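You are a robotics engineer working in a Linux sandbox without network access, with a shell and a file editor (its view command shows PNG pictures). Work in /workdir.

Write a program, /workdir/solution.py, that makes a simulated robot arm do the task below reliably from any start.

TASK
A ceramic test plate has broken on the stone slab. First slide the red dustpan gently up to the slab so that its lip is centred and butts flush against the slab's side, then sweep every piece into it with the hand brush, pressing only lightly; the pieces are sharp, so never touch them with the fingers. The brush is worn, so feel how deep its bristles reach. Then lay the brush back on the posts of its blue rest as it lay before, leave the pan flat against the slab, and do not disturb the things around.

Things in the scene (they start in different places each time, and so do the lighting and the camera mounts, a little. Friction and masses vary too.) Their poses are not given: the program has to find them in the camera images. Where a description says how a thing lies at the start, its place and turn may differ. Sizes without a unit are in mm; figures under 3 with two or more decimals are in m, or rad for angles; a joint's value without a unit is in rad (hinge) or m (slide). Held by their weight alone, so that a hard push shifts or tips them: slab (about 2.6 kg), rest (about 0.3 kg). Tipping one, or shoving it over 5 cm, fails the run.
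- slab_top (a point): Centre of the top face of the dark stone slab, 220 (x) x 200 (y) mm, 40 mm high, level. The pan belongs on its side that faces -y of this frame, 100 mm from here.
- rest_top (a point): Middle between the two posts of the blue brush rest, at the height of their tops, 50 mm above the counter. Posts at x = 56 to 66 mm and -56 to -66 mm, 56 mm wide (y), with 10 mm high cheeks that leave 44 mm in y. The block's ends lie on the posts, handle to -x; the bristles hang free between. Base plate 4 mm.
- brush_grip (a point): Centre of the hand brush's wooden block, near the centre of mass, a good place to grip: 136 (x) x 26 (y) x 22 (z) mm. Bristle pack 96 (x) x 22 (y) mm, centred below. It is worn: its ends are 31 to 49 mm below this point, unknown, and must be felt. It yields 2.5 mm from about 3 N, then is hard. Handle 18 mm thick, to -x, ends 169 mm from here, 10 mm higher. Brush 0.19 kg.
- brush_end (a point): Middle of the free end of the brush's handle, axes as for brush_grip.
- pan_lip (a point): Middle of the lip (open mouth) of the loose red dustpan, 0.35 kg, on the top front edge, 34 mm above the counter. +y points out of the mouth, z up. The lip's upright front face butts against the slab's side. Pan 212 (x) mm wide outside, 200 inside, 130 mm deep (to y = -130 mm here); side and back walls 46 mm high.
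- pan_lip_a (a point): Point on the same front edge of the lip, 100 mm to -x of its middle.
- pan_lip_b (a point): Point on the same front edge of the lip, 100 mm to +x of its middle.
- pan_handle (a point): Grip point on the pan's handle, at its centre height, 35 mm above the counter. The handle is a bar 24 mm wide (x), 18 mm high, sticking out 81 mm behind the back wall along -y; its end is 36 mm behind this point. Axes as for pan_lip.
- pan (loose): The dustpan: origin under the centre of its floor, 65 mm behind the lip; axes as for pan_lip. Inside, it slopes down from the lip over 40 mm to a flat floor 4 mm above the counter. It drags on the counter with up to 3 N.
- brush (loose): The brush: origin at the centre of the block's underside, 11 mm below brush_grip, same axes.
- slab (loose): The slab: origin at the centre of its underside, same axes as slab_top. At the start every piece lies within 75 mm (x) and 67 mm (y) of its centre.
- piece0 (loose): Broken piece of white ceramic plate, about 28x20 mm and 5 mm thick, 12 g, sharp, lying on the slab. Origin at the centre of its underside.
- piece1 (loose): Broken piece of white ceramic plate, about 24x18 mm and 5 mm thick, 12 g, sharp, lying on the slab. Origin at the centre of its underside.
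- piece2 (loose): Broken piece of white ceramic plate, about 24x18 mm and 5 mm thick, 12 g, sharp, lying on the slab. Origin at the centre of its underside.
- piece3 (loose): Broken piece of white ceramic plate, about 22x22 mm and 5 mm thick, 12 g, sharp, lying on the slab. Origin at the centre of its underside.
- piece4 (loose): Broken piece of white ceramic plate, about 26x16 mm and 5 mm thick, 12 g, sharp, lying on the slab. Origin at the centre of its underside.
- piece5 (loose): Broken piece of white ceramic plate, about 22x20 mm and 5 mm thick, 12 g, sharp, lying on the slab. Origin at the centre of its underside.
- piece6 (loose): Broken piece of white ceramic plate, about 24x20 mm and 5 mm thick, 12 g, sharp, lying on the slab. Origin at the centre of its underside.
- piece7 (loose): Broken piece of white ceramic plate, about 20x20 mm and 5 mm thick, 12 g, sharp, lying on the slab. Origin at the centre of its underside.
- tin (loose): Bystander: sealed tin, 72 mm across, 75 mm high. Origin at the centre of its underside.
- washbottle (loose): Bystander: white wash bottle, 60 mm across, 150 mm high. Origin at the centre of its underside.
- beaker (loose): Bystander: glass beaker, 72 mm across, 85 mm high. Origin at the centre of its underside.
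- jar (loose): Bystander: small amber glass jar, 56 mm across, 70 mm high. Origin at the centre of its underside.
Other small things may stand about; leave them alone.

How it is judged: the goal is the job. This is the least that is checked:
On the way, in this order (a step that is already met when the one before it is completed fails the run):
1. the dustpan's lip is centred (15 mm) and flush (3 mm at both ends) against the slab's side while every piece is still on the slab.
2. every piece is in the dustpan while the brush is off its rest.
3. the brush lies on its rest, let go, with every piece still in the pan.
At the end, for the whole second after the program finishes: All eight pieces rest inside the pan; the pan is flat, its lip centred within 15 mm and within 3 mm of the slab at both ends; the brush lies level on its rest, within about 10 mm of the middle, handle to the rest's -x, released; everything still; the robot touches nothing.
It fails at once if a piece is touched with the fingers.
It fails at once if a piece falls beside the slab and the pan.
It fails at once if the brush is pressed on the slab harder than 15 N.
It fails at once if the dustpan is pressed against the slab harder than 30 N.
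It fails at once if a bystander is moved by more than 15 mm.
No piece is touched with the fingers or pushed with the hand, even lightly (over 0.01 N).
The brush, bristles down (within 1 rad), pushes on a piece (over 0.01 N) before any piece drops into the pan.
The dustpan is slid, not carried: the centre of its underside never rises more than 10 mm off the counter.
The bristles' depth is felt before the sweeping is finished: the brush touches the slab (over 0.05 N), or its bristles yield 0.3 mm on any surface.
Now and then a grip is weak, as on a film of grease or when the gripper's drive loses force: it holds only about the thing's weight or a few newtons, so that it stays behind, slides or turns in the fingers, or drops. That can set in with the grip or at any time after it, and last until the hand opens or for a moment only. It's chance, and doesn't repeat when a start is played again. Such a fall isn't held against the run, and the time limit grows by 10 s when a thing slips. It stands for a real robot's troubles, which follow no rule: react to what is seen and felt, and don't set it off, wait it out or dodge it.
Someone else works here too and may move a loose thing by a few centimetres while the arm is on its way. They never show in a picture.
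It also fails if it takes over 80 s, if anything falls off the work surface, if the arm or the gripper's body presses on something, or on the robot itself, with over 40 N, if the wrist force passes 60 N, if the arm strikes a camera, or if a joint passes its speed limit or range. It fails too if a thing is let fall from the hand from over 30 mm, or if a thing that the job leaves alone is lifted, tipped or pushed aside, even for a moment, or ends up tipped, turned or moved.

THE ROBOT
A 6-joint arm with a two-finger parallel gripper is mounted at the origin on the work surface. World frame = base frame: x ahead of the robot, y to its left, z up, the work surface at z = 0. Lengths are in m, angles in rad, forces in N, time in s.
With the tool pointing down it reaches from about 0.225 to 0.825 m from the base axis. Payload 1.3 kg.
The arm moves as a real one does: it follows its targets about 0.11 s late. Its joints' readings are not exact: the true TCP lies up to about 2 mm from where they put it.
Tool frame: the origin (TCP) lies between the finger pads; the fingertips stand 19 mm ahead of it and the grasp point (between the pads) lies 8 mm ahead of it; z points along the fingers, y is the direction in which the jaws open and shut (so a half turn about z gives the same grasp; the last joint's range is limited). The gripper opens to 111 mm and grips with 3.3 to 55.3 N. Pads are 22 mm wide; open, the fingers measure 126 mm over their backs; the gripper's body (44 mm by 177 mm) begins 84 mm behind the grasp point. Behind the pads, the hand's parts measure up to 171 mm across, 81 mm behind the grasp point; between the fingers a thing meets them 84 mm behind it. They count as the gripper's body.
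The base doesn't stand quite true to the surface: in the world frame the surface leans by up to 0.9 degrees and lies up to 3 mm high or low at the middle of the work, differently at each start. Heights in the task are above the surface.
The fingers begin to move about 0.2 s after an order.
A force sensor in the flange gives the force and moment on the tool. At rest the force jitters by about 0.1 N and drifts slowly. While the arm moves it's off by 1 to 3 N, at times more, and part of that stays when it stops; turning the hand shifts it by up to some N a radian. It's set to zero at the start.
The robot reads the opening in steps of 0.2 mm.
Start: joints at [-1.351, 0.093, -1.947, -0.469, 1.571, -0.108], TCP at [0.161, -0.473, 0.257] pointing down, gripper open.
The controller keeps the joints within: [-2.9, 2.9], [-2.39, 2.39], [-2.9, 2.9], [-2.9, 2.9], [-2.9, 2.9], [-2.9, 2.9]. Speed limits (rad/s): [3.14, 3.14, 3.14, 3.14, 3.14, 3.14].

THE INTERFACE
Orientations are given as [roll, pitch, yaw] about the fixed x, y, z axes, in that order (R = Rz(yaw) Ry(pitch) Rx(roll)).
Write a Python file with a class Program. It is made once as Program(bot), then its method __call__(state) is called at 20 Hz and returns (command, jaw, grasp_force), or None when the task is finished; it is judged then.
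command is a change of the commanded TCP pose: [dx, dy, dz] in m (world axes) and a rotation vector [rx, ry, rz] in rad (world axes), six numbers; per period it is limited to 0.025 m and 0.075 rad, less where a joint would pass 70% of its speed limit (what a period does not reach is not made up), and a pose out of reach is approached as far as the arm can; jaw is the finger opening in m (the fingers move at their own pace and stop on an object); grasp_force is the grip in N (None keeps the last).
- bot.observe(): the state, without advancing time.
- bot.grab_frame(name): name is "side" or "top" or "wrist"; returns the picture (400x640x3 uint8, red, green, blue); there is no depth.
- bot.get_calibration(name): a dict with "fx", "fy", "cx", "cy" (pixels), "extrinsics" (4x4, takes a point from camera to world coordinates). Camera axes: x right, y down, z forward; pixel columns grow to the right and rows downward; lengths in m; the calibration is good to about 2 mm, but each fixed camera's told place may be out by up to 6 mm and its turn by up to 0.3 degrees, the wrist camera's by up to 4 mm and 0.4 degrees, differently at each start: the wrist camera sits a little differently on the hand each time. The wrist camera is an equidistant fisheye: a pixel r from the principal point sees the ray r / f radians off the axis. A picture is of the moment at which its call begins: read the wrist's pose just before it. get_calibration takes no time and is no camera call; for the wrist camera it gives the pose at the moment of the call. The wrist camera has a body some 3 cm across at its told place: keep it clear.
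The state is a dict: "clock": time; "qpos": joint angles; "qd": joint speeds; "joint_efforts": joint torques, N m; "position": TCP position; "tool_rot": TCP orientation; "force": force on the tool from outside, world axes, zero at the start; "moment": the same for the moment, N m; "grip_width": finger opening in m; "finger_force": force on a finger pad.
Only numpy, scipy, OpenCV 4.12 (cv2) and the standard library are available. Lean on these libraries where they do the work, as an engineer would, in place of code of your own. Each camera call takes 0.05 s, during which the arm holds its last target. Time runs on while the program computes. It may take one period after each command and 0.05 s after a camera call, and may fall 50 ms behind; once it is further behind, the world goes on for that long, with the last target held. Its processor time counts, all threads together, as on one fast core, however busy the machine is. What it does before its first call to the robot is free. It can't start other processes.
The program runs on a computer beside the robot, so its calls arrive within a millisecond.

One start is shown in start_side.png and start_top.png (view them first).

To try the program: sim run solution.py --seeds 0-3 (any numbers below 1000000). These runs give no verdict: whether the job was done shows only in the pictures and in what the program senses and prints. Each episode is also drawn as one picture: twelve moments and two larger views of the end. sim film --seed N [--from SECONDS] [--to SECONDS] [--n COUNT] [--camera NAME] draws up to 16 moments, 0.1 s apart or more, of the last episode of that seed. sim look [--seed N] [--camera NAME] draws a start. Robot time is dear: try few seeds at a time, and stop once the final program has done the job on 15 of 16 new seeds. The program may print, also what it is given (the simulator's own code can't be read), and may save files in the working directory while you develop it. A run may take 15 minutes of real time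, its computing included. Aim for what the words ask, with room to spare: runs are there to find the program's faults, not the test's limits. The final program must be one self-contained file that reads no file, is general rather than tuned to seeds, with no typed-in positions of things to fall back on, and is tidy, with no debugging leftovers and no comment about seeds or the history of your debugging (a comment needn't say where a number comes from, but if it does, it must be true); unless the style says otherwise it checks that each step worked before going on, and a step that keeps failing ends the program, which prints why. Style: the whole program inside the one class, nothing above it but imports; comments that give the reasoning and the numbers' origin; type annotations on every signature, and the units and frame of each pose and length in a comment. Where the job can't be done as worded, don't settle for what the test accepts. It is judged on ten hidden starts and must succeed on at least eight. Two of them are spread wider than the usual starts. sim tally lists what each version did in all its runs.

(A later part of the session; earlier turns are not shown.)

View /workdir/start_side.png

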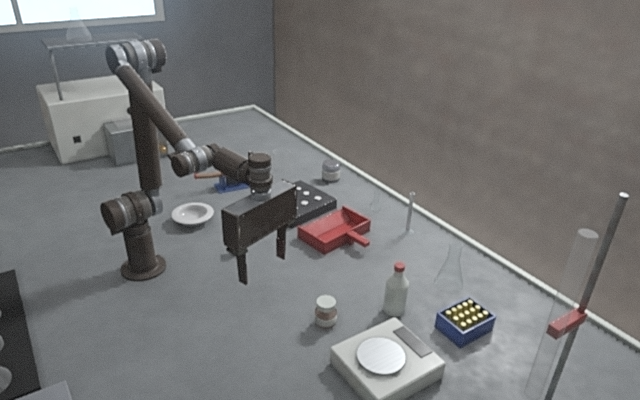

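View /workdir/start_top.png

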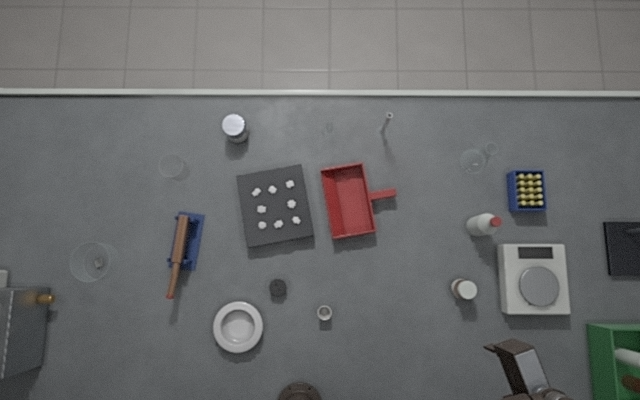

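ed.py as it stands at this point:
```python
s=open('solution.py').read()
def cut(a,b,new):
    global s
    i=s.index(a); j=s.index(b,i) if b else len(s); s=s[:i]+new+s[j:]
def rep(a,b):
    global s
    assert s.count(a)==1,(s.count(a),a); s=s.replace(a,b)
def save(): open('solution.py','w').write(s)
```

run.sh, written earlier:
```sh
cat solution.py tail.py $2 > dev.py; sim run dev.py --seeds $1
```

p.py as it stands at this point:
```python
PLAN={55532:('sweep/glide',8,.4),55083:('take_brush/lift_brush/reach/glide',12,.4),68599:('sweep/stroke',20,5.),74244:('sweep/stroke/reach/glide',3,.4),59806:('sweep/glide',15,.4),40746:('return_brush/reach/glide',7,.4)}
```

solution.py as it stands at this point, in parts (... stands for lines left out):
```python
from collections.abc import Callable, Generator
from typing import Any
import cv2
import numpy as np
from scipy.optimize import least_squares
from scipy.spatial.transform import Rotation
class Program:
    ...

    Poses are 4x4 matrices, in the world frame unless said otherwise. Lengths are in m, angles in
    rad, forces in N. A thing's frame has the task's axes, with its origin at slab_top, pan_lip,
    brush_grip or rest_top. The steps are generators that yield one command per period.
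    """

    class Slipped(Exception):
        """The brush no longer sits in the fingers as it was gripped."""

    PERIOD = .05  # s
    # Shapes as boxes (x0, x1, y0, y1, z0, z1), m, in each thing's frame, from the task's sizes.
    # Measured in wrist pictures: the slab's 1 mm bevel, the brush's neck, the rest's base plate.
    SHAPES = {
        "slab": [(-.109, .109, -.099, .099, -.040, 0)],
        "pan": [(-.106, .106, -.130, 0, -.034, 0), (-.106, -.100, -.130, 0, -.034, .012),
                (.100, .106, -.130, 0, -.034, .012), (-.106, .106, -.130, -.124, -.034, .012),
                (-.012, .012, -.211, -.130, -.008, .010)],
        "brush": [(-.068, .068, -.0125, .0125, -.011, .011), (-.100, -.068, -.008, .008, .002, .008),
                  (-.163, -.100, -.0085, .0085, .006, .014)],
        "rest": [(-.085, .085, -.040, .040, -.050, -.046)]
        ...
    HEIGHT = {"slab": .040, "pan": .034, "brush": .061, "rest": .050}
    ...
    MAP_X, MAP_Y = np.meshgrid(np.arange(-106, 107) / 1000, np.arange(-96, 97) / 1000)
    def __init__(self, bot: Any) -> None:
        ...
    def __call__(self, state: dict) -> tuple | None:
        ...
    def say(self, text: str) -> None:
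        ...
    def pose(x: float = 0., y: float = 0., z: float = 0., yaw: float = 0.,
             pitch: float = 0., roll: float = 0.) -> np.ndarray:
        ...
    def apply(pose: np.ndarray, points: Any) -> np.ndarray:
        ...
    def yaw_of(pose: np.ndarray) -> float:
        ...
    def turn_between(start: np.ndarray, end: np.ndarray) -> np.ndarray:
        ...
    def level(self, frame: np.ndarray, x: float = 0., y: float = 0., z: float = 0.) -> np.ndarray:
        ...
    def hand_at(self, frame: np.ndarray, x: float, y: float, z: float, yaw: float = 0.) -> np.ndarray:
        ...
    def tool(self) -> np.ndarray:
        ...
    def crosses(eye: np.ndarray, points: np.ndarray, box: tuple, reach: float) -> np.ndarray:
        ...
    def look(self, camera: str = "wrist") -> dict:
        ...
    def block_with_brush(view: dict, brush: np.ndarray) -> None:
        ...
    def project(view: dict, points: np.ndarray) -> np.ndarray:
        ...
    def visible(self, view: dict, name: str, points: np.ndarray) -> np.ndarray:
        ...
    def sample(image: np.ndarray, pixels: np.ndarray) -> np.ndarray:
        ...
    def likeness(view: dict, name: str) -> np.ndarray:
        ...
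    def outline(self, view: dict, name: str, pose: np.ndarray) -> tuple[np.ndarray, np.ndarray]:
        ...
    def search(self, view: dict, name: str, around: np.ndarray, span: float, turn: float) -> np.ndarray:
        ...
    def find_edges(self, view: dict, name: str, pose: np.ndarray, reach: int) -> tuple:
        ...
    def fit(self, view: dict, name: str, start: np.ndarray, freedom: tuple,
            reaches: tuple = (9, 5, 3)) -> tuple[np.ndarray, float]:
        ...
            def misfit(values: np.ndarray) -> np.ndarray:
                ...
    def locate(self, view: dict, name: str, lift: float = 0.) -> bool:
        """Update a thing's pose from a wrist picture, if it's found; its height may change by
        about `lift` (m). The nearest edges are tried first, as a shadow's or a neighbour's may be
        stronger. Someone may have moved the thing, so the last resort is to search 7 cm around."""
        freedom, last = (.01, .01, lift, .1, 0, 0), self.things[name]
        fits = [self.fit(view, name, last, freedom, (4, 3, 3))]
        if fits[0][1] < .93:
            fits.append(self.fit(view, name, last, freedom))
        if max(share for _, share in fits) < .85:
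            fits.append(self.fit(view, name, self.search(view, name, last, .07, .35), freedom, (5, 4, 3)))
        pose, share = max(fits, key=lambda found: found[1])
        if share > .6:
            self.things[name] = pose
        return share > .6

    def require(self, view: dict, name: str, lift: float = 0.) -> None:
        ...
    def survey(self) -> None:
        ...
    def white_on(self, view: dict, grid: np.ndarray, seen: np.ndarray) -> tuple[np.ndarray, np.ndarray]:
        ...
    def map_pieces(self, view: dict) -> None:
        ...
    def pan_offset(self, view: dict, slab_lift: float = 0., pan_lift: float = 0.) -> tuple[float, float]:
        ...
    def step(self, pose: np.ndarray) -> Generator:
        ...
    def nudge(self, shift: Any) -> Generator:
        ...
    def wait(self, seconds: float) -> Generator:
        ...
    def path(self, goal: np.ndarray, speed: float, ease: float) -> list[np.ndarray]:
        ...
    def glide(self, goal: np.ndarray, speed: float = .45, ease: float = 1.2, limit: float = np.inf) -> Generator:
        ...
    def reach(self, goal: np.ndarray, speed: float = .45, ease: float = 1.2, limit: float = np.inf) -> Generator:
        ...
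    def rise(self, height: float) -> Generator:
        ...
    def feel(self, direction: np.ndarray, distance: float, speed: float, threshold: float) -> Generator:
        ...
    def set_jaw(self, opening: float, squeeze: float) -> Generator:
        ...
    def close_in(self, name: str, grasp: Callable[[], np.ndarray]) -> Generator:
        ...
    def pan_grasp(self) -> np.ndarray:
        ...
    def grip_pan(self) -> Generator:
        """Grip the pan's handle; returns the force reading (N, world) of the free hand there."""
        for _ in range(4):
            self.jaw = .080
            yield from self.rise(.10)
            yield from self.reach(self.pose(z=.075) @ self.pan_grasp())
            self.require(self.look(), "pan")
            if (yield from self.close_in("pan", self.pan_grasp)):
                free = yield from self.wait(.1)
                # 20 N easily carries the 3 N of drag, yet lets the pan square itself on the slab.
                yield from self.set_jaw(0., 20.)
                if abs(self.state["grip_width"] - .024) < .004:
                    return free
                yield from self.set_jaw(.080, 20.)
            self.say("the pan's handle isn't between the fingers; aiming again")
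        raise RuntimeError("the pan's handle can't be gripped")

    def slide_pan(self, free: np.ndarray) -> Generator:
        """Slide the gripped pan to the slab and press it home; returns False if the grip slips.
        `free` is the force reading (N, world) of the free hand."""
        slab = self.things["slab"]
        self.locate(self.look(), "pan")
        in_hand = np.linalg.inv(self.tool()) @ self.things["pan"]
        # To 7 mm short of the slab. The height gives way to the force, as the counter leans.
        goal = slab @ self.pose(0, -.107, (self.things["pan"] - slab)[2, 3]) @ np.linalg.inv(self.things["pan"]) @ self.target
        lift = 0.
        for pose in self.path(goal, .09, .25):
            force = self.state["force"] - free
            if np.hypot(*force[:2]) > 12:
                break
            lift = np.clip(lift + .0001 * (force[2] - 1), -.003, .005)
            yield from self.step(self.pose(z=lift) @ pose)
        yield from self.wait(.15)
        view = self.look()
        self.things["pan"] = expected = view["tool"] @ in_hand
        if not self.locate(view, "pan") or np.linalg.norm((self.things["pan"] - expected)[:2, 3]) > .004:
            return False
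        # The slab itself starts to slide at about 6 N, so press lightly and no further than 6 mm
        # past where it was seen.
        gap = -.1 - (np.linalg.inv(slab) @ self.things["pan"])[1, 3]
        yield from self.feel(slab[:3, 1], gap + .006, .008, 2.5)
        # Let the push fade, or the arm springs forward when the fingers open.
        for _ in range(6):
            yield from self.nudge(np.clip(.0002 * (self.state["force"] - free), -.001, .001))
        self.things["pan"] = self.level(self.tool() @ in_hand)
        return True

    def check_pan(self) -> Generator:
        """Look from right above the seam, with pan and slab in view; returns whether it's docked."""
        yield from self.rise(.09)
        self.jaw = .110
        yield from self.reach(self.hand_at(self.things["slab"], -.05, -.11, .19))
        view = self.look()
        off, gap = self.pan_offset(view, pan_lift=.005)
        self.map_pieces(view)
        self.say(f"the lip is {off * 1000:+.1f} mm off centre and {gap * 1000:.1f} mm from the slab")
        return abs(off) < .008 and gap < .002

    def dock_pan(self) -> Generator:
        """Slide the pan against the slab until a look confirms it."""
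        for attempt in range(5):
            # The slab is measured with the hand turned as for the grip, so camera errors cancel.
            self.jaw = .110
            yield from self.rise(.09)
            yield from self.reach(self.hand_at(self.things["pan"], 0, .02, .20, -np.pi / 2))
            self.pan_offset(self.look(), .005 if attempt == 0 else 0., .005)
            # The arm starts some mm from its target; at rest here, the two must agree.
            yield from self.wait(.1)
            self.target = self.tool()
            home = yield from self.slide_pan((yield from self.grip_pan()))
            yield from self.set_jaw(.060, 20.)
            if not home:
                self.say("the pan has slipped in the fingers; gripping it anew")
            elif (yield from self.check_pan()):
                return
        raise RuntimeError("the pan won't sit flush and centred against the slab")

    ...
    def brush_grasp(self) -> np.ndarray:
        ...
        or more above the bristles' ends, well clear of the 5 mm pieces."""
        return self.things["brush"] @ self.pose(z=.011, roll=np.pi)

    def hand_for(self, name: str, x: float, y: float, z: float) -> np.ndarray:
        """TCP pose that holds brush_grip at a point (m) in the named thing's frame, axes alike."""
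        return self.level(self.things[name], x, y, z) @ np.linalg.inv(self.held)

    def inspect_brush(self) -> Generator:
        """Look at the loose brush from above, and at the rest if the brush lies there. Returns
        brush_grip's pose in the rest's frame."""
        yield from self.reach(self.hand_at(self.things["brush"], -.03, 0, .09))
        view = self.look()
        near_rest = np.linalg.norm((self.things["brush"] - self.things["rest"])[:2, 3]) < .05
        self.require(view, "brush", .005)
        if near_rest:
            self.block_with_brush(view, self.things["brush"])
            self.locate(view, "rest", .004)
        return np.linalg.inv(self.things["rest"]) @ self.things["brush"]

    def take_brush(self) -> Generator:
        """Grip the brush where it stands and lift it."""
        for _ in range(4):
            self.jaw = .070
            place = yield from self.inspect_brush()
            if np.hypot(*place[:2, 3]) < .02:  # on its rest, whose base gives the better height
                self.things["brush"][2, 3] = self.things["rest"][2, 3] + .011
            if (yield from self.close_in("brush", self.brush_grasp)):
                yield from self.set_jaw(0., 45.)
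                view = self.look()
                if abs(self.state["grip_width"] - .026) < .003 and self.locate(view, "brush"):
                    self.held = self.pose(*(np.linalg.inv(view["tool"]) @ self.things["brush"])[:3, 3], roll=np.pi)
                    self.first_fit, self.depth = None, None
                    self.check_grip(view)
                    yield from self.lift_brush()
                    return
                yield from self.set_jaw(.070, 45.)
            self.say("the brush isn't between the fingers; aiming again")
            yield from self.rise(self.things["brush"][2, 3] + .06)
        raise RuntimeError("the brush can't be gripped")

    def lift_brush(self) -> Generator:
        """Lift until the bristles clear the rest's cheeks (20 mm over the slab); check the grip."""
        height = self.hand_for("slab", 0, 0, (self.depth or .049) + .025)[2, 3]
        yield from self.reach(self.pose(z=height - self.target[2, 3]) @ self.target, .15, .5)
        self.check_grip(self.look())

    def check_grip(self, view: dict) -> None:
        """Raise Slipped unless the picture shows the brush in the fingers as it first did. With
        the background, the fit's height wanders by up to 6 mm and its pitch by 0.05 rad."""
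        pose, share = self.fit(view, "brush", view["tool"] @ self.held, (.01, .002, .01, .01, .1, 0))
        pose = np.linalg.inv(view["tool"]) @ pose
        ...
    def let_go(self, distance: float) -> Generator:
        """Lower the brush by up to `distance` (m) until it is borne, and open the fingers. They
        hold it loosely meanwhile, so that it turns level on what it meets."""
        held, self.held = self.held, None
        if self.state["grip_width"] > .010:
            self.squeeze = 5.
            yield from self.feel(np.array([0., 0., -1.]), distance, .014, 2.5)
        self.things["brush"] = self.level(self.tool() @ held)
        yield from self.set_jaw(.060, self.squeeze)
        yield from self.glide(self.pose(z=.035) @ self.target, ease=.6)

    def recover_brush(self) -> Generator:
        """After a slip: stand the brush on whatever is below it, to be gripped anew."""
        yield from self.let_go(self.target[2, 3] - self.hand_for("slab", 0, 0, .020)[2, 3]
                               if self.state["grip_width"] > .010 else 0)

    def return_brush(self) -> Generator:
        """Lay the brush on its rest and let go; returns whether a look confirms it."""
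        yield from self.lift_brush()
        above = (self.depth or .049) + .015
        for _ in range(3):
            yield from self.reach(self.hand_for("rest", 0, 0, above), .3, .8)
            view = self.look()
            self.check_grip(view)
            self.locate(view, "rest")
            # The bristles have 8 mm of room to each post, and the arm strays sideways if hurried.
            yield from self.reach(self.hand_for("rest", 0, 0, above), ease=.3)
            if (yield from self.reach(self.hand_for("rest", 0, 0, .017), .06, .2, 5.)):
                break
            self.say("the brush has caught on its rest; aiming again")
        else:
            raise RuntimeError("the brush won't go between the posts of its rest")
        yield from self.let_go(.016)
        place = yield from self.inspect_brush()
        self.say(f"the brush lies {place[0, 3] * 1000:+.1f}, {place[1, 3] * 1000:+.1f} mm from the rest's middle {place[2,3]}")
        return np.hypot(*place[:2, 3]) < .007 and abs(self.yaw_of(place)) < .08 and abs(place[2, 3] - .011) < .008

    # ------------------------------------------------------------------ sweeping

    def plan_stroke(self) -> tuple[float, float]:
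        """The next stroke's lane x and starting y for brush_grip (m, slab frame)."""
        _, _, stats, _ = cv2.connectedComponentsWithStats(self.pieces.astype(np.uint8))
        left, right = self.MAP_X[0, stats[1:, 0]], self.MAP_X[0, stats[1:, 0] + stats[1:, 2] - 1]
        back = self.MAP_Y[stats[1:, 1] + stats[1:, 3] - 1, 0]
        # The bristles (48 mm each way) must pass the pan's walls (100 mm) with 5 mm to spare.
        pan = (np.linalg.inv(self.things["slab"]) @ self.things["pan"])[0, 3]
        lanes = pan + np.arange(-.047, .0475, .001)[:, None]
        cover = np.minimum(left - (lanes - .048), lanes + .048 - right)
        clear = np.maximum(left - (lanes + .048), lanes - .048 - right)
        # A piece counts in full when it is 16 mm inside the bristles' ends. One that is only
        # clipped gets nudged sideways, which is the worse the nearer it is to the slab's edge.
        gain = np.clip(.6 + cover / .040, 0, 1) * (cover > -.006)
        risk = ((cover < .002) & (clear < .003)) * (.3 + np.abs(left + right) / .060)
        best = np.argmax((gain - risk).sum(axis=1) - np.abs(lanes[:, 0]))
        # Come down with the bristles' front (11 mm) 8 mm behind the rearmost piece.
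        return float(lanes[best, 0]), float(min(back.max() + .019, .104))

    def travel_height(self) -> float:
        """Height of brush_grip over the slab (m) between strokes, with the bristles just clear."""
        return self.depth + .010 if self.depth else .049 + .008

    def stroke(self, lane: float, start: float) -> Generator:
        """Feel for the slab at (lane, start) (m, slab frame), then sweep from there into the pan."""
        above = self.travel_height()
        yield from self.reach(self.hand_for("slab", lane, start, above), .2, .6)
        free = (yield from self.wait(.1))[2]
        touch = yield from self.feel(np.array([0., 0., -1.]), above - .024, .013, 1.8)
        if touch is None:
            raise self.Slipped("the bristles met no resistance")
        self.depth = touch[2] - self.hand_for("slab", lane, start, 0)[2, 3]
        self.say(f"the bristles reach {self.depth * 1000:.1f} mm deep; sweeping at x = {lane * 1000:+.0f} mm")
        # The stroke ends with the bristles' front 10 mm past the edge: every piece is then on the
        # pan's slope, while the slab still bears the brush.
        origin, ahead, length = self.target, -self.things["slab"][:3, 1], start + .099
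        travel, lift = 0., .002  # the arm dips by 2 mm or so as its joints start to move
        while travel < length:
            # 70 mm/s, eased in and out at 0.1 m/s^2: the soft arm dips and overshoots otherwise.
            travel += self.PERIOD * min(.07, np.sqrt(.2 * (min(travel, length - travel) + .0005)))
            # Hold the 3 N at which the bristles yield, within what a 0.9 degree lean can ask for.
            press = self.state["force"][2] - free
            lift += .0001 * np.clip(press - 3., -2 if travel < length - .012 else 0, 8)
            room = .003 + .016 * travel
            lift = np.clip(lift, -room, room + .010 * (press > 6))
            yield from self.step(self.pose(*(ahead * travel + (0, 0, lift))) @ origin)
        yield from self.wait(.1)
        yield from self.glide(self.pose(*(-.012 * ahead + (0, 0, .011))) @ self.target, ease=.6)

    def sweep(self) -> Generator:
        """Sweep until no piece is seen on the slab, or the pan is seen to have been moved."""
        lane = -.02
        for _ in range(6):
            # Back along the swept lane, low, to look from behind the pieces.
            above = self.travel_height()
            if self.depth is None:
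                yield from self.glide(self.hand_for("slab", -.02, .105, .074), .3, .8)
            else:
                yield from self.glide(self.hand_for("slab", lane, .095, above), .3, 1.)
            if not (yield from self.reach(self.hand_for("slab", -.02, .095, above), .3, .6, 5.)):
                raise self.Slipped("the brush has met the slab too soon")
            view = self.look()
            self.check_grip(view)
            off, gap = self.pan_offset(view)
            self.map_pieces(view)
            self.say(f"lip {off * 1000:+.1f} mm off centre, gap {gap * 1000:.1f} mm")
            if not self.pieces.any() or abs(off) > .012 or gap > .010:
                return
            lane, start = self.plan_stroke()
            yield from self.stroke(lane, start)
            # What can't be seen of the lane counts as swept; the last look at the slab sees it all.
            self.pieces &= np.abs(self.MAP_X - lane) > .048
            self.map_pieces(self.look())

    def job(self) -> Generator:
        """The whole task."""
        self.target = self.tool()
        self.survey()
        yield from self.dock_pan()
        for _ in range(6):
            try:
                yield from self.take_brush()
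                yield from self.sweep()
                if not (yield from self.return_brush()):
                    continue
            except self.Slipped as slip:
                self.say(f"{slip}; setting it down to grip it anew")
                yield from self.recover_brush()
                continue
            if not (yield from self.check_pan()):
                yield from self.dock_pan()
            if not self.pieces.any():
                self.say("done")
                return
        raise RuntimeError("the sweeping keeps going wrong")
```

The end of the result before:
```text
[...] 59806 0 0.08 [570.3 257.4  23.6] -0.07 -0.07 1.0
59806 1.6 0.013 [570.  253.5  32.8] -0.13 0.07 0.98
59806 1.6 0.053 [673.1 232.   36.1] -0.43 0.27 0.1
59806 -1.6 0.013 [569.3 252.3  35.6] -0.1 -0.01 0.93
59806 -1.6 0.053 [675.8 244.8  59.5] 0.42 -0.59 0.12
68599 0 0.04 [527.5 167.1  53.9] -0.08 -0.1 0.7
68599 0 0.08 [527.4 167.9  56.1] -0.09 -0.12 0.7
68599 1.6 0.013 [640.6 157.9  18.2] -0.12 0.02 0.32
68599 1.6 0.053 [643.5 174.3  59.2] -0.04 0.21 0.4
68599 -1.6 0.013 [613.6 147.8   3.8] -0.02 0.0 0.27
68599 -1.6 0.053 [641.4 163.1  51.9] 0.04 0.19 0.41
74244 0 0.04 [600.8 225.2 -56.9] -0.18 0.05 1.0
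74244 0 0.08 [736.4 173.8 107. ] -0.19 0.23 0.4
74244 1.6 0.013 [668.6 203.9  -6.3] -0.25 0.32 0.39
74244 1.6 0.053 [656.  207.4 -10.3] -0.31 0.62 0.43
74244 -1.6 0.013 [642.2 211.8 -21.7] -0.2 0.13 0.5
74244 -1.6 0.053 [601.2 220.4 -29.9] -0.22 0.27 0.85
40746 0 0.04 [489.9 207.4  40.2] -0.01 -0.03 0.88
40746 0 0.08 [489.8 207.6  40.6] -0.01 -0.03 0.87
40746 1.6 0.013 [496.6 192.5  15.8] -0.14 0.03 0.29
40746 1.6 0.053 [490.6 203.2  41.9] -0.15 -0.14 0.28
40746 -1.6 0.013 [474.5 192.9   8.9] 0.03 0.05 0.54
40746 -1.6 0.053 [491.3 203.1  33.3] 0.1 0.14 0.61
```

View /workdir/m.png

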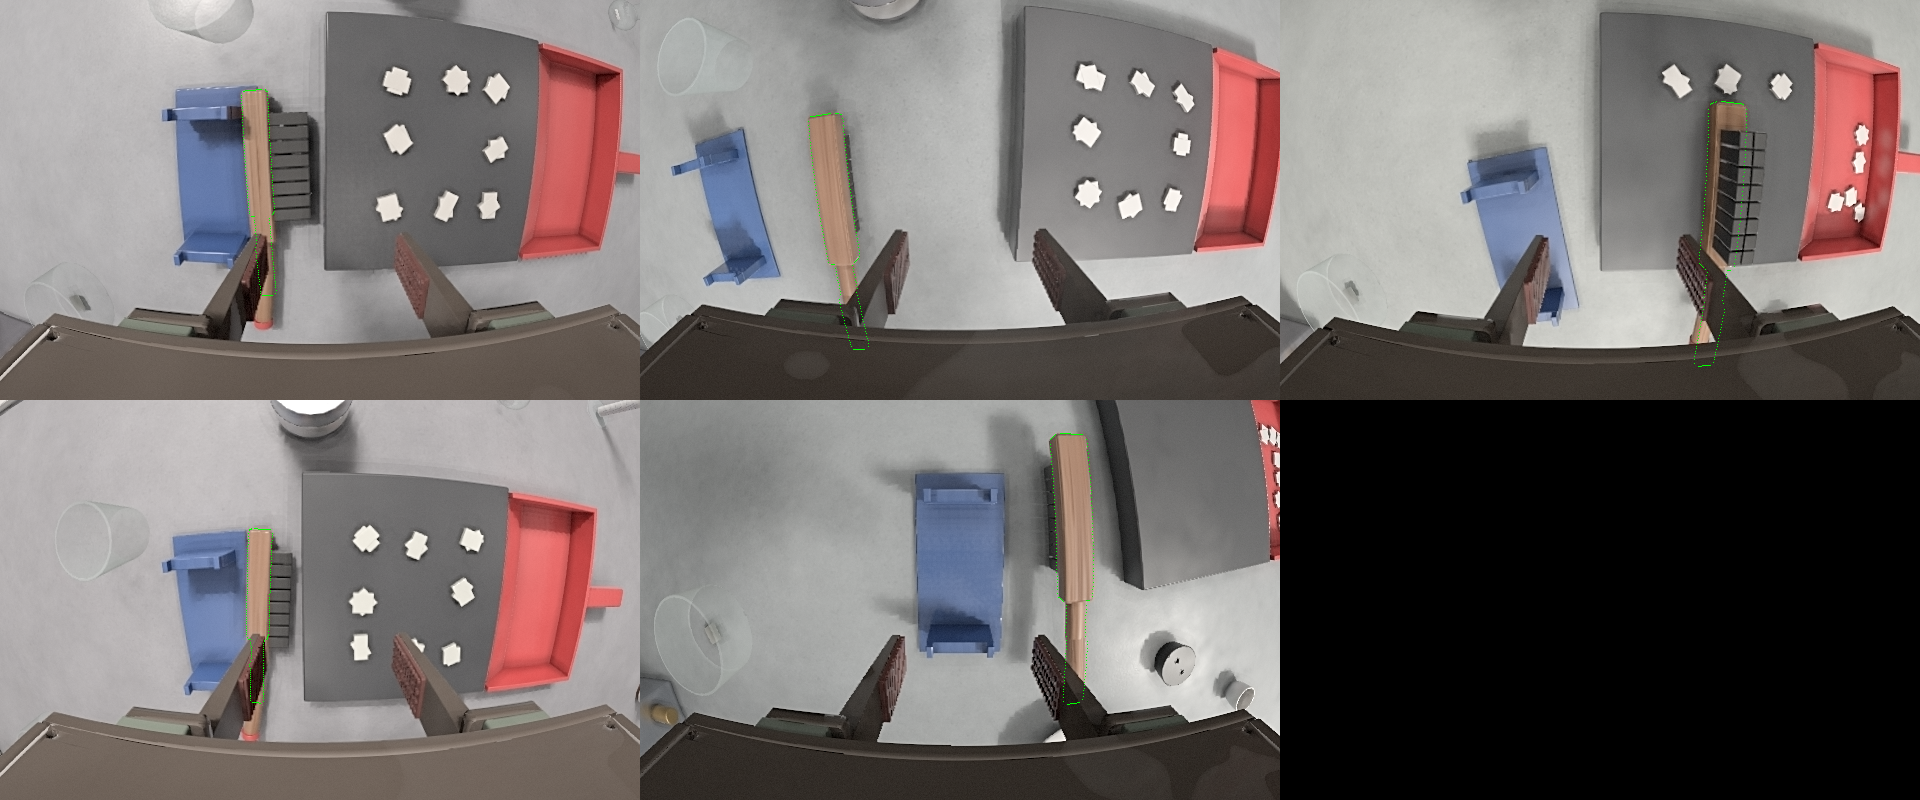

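```bash
cd /workdir; python3 - <<'E'
from ed import *
rep('''        if share > .6:
            self.things[name] = pose
        return share > .6''','''        if share > .55:
            self.things[name] = pose
        return share > .55''')
cut('        slab = self.things["slab"]\n        self.locate(self.look(), "pan")','        # To 7 mm short','''        slab = self.things["slab"]
        # The pads have squared the handle: only the pan's place in the hand is left to measure.
        square = np.linalg.inv(self.pan_grasp()) @ self.things["pan"]
        self.things["pan"] = self.held_pan(square)
        in_hand = np.linalg.inv(self.tool()) @ self.things["pan"]
''')
rep('''    def slide_pan(''','''    def held_pan(self, in_hand: np.ndarray) -> np.ndarray:
        """The gripped pan's pose as seen now, given the pose expected in the tool frame."""
        view = self.look()
        return self.fit(view, "pan", view["tool"] @ in_hand, (.005, .015, 0, 0, 0, 0), (16, 6, 3))[0]

    def slide_pan(''')
cut('''        view = self.look()
        self.things["pan"] = expected''','        # The slab itself','''        expected, self.things["pan"] = self.tool() @ in_hand, self.level(self.held_pan(in_hand))
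        if np.linalg.norm((self.things["pan"] - expected)[:2, 3]) > .004:
            return False
        self.squeeze = 9.  # loose enough for the pan to square itself on the slab
''')
rep("# 20 N easily carries the 3 N of drag, yet lets the pan square itself on the slab.\n                yield from self.set_jaw(0., 20.)","yield from self.set_jaw(0., 20.)  # ample for the 3 N of drag")
rep("yield from self.set_jaw(.060, 20.)\n            if not home","yield from self.set_jaw(.060, self.squeeze)\n            if not home")
rep('''        self.things["pan"] = self.level(self.tool() @ in_hand)''','''        self.things["pan"] = self.level(self.tool() @ in_hand)''')
rep('''        """The brush no longer sits in the fingers as it was gripped."""''','''        """The brush isn't where it should be: in the fingers as gripped, or where it was left."""''')
cut('    def inspect_brush','    def lift_brush','''    def inspect_brush(self) -> Generator:
        """Look at the loose brush from above, and at the rest if the brush lies there. Returns
        brush_grip's pose in the rest's frame."""
        yield from self.reach(self.hand_at(self.things["brush"], -.03, 0, .09))
        view = self.look()
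        near_rest = np.linalg.norm((self.things["brush"] - self.things["rest"])[:2, 3]) < .05
        if not self.locate(view, "brush", .005):
            raise self.Slipped("the brush isn't where it was")
        if near_rest:
            self.block_with_brush(view, self.things["brush"])
            self.locate(view, "rest", .004)
        return np.linalg.inv(self.things["rest"]) @ self.things["brush"]

    def take_brush(self) -> Generator:
        """Grip the brush where it stands and lift it. Returns whether it stood level: only then
        are its bristles known to be level in the hand."""
        for _ in range(4):
            self.jaw = .070
            place = yield from self.inspect_brush()
            level = abs(place[2, 0]) < .05
            if level and np.hypot(*place[:2, 3]) < .012:  # on its rest, which gives the better height
                self.things["brush"][2, 3] = self.things["rest"][2, 3] + .011
            elif self.things["brush"][2, 3] < self.things["rest"][2, 3] + .004:
                self.jaw = .046  # down on the counter there is little room between slab and rest
            if (yield from self.close_in("brush", self.brush_grasp)):
                yield from self.set_jaw(0., 45.)
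                view = self.look()
                if abs(self.state["grip_width"] - .026) < .003 and self.locate(view, "brush"):
                    self.held = self.pose(*(np.linalg.inv(view["tool"]) @ self.things["brush"])[:3, 3], roll=np.pi)
                    self.first_fit, self.depth = None, None
                    self.check_grip(view)
                    yield from self.lift_brush()
                    return level
                yield from self.set_jaw(.060, 45.)
            self.say("the brush isn't between the fingers; aiming again")
            yield from self.rise(self.things["brush"][2, 3] + .06)
        raise RuntimeError("the brush can't be gripped")

''')
rep('''        if self.state["grip_width"] > .010:
            self.squeeze = 5.
''','''        if self.state["grip_width"] > .012:
            self.squeeze = 5.
''')
rep('''        self.things["brush"] = self.level(self.tool() @ held)
        yield from self.set_jaw(.060, self.squeeze)''','''        self.things["brush"] = self.level(self.tool() @ held)
        yield from self.set_jaw(.055, self.squeeze)''')
cut('    def recover_brush','    # ------------------------------------------------------------------ sweeping','''    def return_brush(self) -> Generator:
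        """Lay the brush on its rest and let go; raises Slipped unless a look confirms it."""
        yield from self.lift_brush()
        above = (self.depth or .049) + .015
        for _ in range(3):
            yield from self.reach(self.hand_for("rest", 0, 0, above), .3, .8)
            view = self.look()
            self.check_grip(view)
            self.locate(view, "rest")
            # The bristles have 8 mm of room to each post, and the arm strays sideways if hurried.
            yield from self.glide(self.hand_for("rest", 0, 0, above), ease=.3)
            if (yield from self.reach(self.hand_for("rest", 0, 0, .017), .06, .2, 5.)):
                self.locate(self.look(), "rest")
                if np.linalg.norm((self.hand_for("rest", 0, 0, 0) - self.tool())[:2, 3]) < .006:
                    break
            self.say("the brush has missed the middle of its rest; aiming again")
            yield from self.lift_brush()
        else:
            raise RuntimeError("the brush won't go between the posts of its rest")
        yield from self.let_go(.016)
        place = yield from self.inspect_brush()
        self.say(f"the brush lies {place[0, 3] * 1000:+.1f}, {place[1, 3] * 1000:+.1f} mm from the rest's middle")
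        if np.hypot(*place[:2, 3]) > .007 or abs(self.yaw_of(place)) > .08 or abs(place[2, 3] - .011) > .009:
            raise self.Slipped("the brush doesn't lie true on its rest")

    # ------------------------------------------------------------------ after a slip

    def spot_brush(self, view: dict, span: float, heights: tuple, roll: float = 0.) -> None:
        """Update the brush's pose from a search within `span` (m) of its last place, at these
        heights over the counter (m) and this roll (rad)."""
        last, floor = self.things["brush"], self.things["slab"][2, 3] - self.HEIGHT["slab"]
        starts = [self.pose(*last[:2, 3], floor + height, self.yaw_of(last), 0, roll) for height in heights]
        freedom = (.01, .003, .01, 0, .1, 0) if roll else (.01, .01, .004, .1, .08, 0)
        fits = [self.fit(view, "brush", self.search(view, "brush", start, span, .5), freedom) for start in starts]
        self.things["brush"], share = max(fits, key=lambda found: found[1])
        self.say(f"spot {self.things['brush'][:3,3]*1000} {self.things['brush'][2,0]:.2f} {[f[1] for f in fits]}")
        if share < .4:
            raise RuntimeError("the fallen brush can't be made out")

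    def bristle_side(self, view: dict) -> int:
        """Seen from straight above: +1 or -1 if the bristles stick out to the +y or -y of the
        brush, 0 if they are hidden under it. The dark gaps between the tufts give them away."""
        xs, ys = np.meshgrid(np.arange(-.044, .044, .0005), np.arange(.016, .028, .001))
        stripes = []
        for side in (1, -1):
            strip = self.apply(self.level(self.things["brush"]), np.dstack([xs, side * ys, 0 * xs + .008]))
            grey = self.sample(view["image"].max(axis=2), self.project(view, strip))
            line = np.log(np.median(grey, axis=0) + 15.).astype(np.float32)[None]
            stripes.append(np.percentile(cv2.morphologyEx(line, cv2.MORPH_BLACKHAT, np.ones((1, 11))), 90))
        self.say(f"stripes {stripes}")
        return 0 if max(stripes) < .08 else 1 if stripes[0] > stripes[1] else -1

    def find_brush(self) -> Generator:
        """Find the brush near where it was lost; returns the side it lies on (see bristle_side)."""
        self.jaw = .110
        yield from self.rise(.13)
        for span in (.14, .03):
            above = self.hand_at(self.level(self.things["brush"]), -.08, 0, 0)
            above[2, 3] = .19
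            yield from self.reach(above)
            view = self.look()
            self.spot_brush(view, span, (.020, .045, .075))
        side = self.bristle_side(view)
        if side:
            # The 26 mm block lies on the slab or the counter.
            place = (np.linalg.inv(self.things["slab"]) @ self.things["brush"])[:2, 3]
            self.spot_brush(view, .03, (.053 if np.all(np.abs(place) < (.11, .10)) else .014,), side * np.pi / 2)
        elif abs(self.things["brush"][2, 0]) < .12:  # less than the fit can tell from level
            self.things["brush"] = self.level(self.things["brush"])
        self.block_with_brush(view, self.things["brush"])
        self.locate(view, "rest")
        self.map_pieces(view)
        return side

    def right_brush(self, side: int) -> Generator:
        """Pick a brush that lies on its side up by the round handle, and roll it onto its rest.
        The hand can lean 8 degrees one way at the counter and 52 the other way at the rest before
        it touches; from the remaining 30 degrees the block drops upright by its own weight."""
        brush = self.things["brush"]
        pieces = self.apply(self.things["slab"], np.c_[self.MAP_X[self.pieces], self.MAP_Y[self.pieces],
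                                                       np.zeros(self.pieces.sum())])
        spots = [self.level(brush, x, 0, .010) for x in (-.113, -.130, -.147)]
        spots = [spot for spot in spots if np.all(np.linalg.norm((pieces - spot[:3, 3])[:, :2], axis=1) > .034)]
        if not spots:
            raise RuntimeError("the fallen brush's handle lies among the pieces")
        grasp = spots[0] @ self.pose(roll=side * np.radians(8)) @ self.pose(z=.013, roll=np.pi)
        self.jaw = .036
        yield from self.reach(grasp @ self.pose(z=-.035))
        yield from self.reach(grasp, .05, .3, 6.)
        yield from self.set_jaw(0., 55.)
        if abs(self.state["grip_width"] - .018) < .004:
            to_hand = np.linalg.inv(brush) @ self.tool()
            over, down = (self.things["rest"] @ self.pose(0, -.005 * side, z, roll=side * np.radians(30)) @ to_hand
                          for z in (.068, .024))
            yield from self.glide(self.pose(z=.125 - brush[2, 3]) @ self.target, .2, .6)
            yield from self.reach(over, .25, .6)
            yield from self.reach(down, .06, .2, 5.)
            yield from self.feel(np.array([0., 0., -1.]), .018, .014, 2.)
            self.things["brush"] = self.things["rest"] @ self.pose(z=.011)
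        yield from self.set_jaw(.055, 55.)
        yield from self.glide(self.pose(z=.02) @ self.target @ self.pose(z=-.05), ease=.8)

    def recover_brush(self) -> Generator:
        """Set down what the hand still holds, and leave the brush found and standing upright."""
        if self.held is not None:
            held, self.held = self.held, None
            yield from self.wait(.25)  # empty fingers need this long to shut
            self.held = held
            # No lower than brush_grip 22 mm over the slab: the fingertips stay above the pieces.
            yield from self.let_go(self.target[2, 3] - self.hand_for("slab", 0, 0, .022)[2, 3])
        for _ in range(3):
            side = yield from self.find_brush()
            if not side:
                return
            self.say("the brush lies on its side; righting it")
            yield from self.right_brush(side)
        raise RuntimeError("the fallen brush can't be righted")

''')
rep('''        lane = -.02
        for _ in range(6):''','''        lane = -.02
        for _ in range(6):
            behind = min(self.MAP_Y[self.pieces].max(initial=.060) + .020, .104)''')
rep('self.hand_for("slab", -.02, .105, .074), .3, .8)','self.hand_for("slab", -.02, behind, .074), .3, .8)')
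rep('self.hand_for("slab", lane, .095, above), .3, 1.)','self.hand_for("slab", lane, behind, above), .25, .8)')
rep('self.hand_for("slab", -.02, .095, above)','self.hand_for("slab", -.02, behind, above)')
cut('                yield from self.take_brush()\n','            if not (yield from self.check_pan())','''                if (yield from self.take_brush()) and self.pieces.any():
                    yield from self.sweep()
                yield from self.return_brush()
            except self.Slipped as slip:
                self.say(f"{slip}; taking it anew")
                yield from self.recover_brush()
                continue
''')
save()
E
cat > p.py <<'E'
PLAN={55532:('sweep/glide',8,.4),55083:('take_brush/lift_brush/reach/glide',12,.4),68599:('sweep/stroke',20,5.),74244:('sweep/stroke/reach/glide',3,.4),59806:('sweep/glide',22,.4),40746:('return_brush/reach/glide',7,.4)}
E
sh run.sh 3,4,5,7 "inj.py p.py" | cut -c1-150 | grep -v 'slip \['
```

```text
seed 3: ran (66.81 s, 1.26 s of it while the program computed)
  peaks (forces smoothed over 0.04 s; joint_speed as a share of its limit): {'wrist_N': 7.97, 'joint_speed': 0.48}
  printed:
     14.6 s  the lip is -0.7 mm off centre and 0.1 mm from the slab
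    INJECT 19.75 sweep/glide [0.56 0.37 0.13]
     20.4 s  the fingers have lost the 26 mm block; taking it anew
     22.9 s  spot [566.2  357.04 -55.43] -0.39 [0.5141509433962265, 0.33816425120772947, 0.6009389671361502]
     23.9 s  spot [586.75 338.44   3.68] -0.09 [0.6915887850467289, 0.6962616822429907, 0.6915887850467289]
     23.9 s  stripes [np.float32(0.02824688), np.float32(0.27669263)]
     23.9 s  spot [583.54 338.8   12.66] -0.00 [0.7361702127659574]
     23.9 s  the brush lies on its side; righting it
     35.6 s  spot [570.59 385.84  59.21] 0.02 [1.0, 1.0, 1.0]
     36.1 s  spot [570.75 385.89  59.19] 0.01 [1.0, 1.0, 0.9900990099009901]
     36.1 s  stripes [np.float32(0.010187149), np.float32(0.024692535)]
     41.9 s  lip -0.8 mm off centre, gap -0.3 mm
     44.3 s  the bristles reach 43.9 mm deep; sweeping at x = +32 mm
     50.1 s  lip -0.9 mm off centre, gap -1.0 mm
     51.9 s  the bristles reach 42.8 mm deep; sweeping at x = -30 mm
     57.3 s  lip -0.7 mm off centre, gap -0.4 mm
     63.7 s  the brush lies +1.6, +1.0 mm from the rest's middle
     65.4 s  the lip is -1.0 mm off centre and -0.5 mm from the slab
     65.4 s  done
    d/r_55532.pkl
seed 4: ran (57.14 s, 0.89 s of it while the program computed)
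  peaks (forces smoothed over 0.04 s; joint_speed as a share of its limit): {'wrist_N': 8.2, 'joint_speed': 0.48}
  printed:
     13.8 s  the lip is -1.0 mm off centre and -0.3 mm from the slab
    INJECT 20.57 sweep/glide [0.57 0.27 0.13]
     21.3 s  the fingers have lost the 26 mm block; taking it anew
     23.7 s  spot [570.68 150.29  23.17] -0.05 [0.9483568075117371, 0.9530516431924883, 0.7009345794392523]
     24.6 s  spot [566.62 149.14  37.17] 0.10 [0.9554455445544554, 0.9554455445544554, 0.8663366336633663]
     24.6 s  stripes [np.float32(0.012072563), np.float32(0.009569645)]
     30.3 s  lip -1.0 mm off centre, gap 2.7 mm
     33.4 s  the bristles reach 33.2 mm deep; sweeping at x = +29 mm
     39.2 s  lip -1.0 mm off centre, gap 2.4 mm
     41.0 s  the bristles reach 33.6 mm deep; sweeping at x = -33 mm
     46.4 s  lip -0.9 mm off centre, gap 3.1 mm
     53.3 s  the brush lies +0.2, -1.1 mm from the rest's middle
     55.8 s  the lip is -0.4 mm off centre and -0.2 mm from the slab
     55.8 s  done
    d/r_59806.pkl
seed 5: ran (52.87 s, 0.57 s of it while the program computed)
  peaks (forces smoothed over 0.04 s; joint_speed as a share of its limit): {'wrist_N': 5.84, 'joint_speed': 0.49}
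  printed:
     14.0 s  the lip is -1.9 mm off centre and 0.2 mm from the slab
    INJECT 18.46 take_brush/lift_brush/reach/glide [0.54 0.44 0.1 ]
     19.2 s  the fingers have lost the 26 mm block; taking it anew
     21.6 s  spot [535.95 438.71  61.8 ] -0.01 [0.9752475247524752, 0.9752475247524752, 0.9752475247524752]
     22.2 s  spot [536.9  438.57  61.08] -0.02 [0.9851485148514851, 0.9801980198019802, 0.9801980198019802]
     22.2 s  stripes [np.float32(0.011695862), np.float32(0.019252062)]
     28.1 s  lip -2.5 mm off centre, gap 0.0 mm
     30.5 s  the bristles reach 43.4 mm deep; sweeping at x = +27 mm
     36.2 s  lip -2.7 mm off centre, gap -0.2 mm
     38.1 s  the bristles reach 43.5 mm deep; sweeping at x = -40 mm
     43.5 s  lip -2.5 mm off centre, gap 0.2 mm
     49.8 s  the brush lies +1.6, +0.6 mm from the rest's middle
     51.5 s  the lip is -0.9 mm off centre and -0.6 mm from the slab
     51.5 s  done
    d/r_55083.pkl
seed 7: ran (24.92 s, 0.53 s of it while the program computed)
  peaks (forces smoothed over 0.04 s; joint_speed as a share of its limit): {'wrist_N': 7.95, 'joint_speed': 0.39}
  printed:
     13.2 s  the lip is -1.1 mm off centre and 0.4 mm from the slab
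     19.5 s  lip -0.9 mm off centre, gap 1.9 mm
    INJECT 19.62 sweep/stroke/reach/glide [0.58 0.15 0.11]
     20.3 s  the fingers have lost the 26 mm block; taking it anew
     22.8 s  spot [596.79 145.77  84.8 ] 0.02 [0.6705882352941176, 0.9464285714285714, 0.9157894736842105]
     23.5 s  spot [595.34 145.9   81.1 ] 0.08 [0.9504950495049505, 0.8217821782178217, 0.9455445544554455]
     23.5 s  stripes [np.float32(0.008368492), np.float32(0.085408926)]
     23.5 s  spot [544.32 150.91  56.67] 0.00 [0.34554973821989526]
     23.5 s  giving up: the fallen brush can't be made out
    d/r_74244.pkl
seed 3 drawn, picture: /workdir/pics/film_30_3.png
seed 4 drawn, picture: /workdir/pics/film_30_4.png
seed 5 drawn, picture: /workdir/pics/film_30_5.png
seed 7 drawn, picture: /workdir/pics/film_30_7.png
4 run
```

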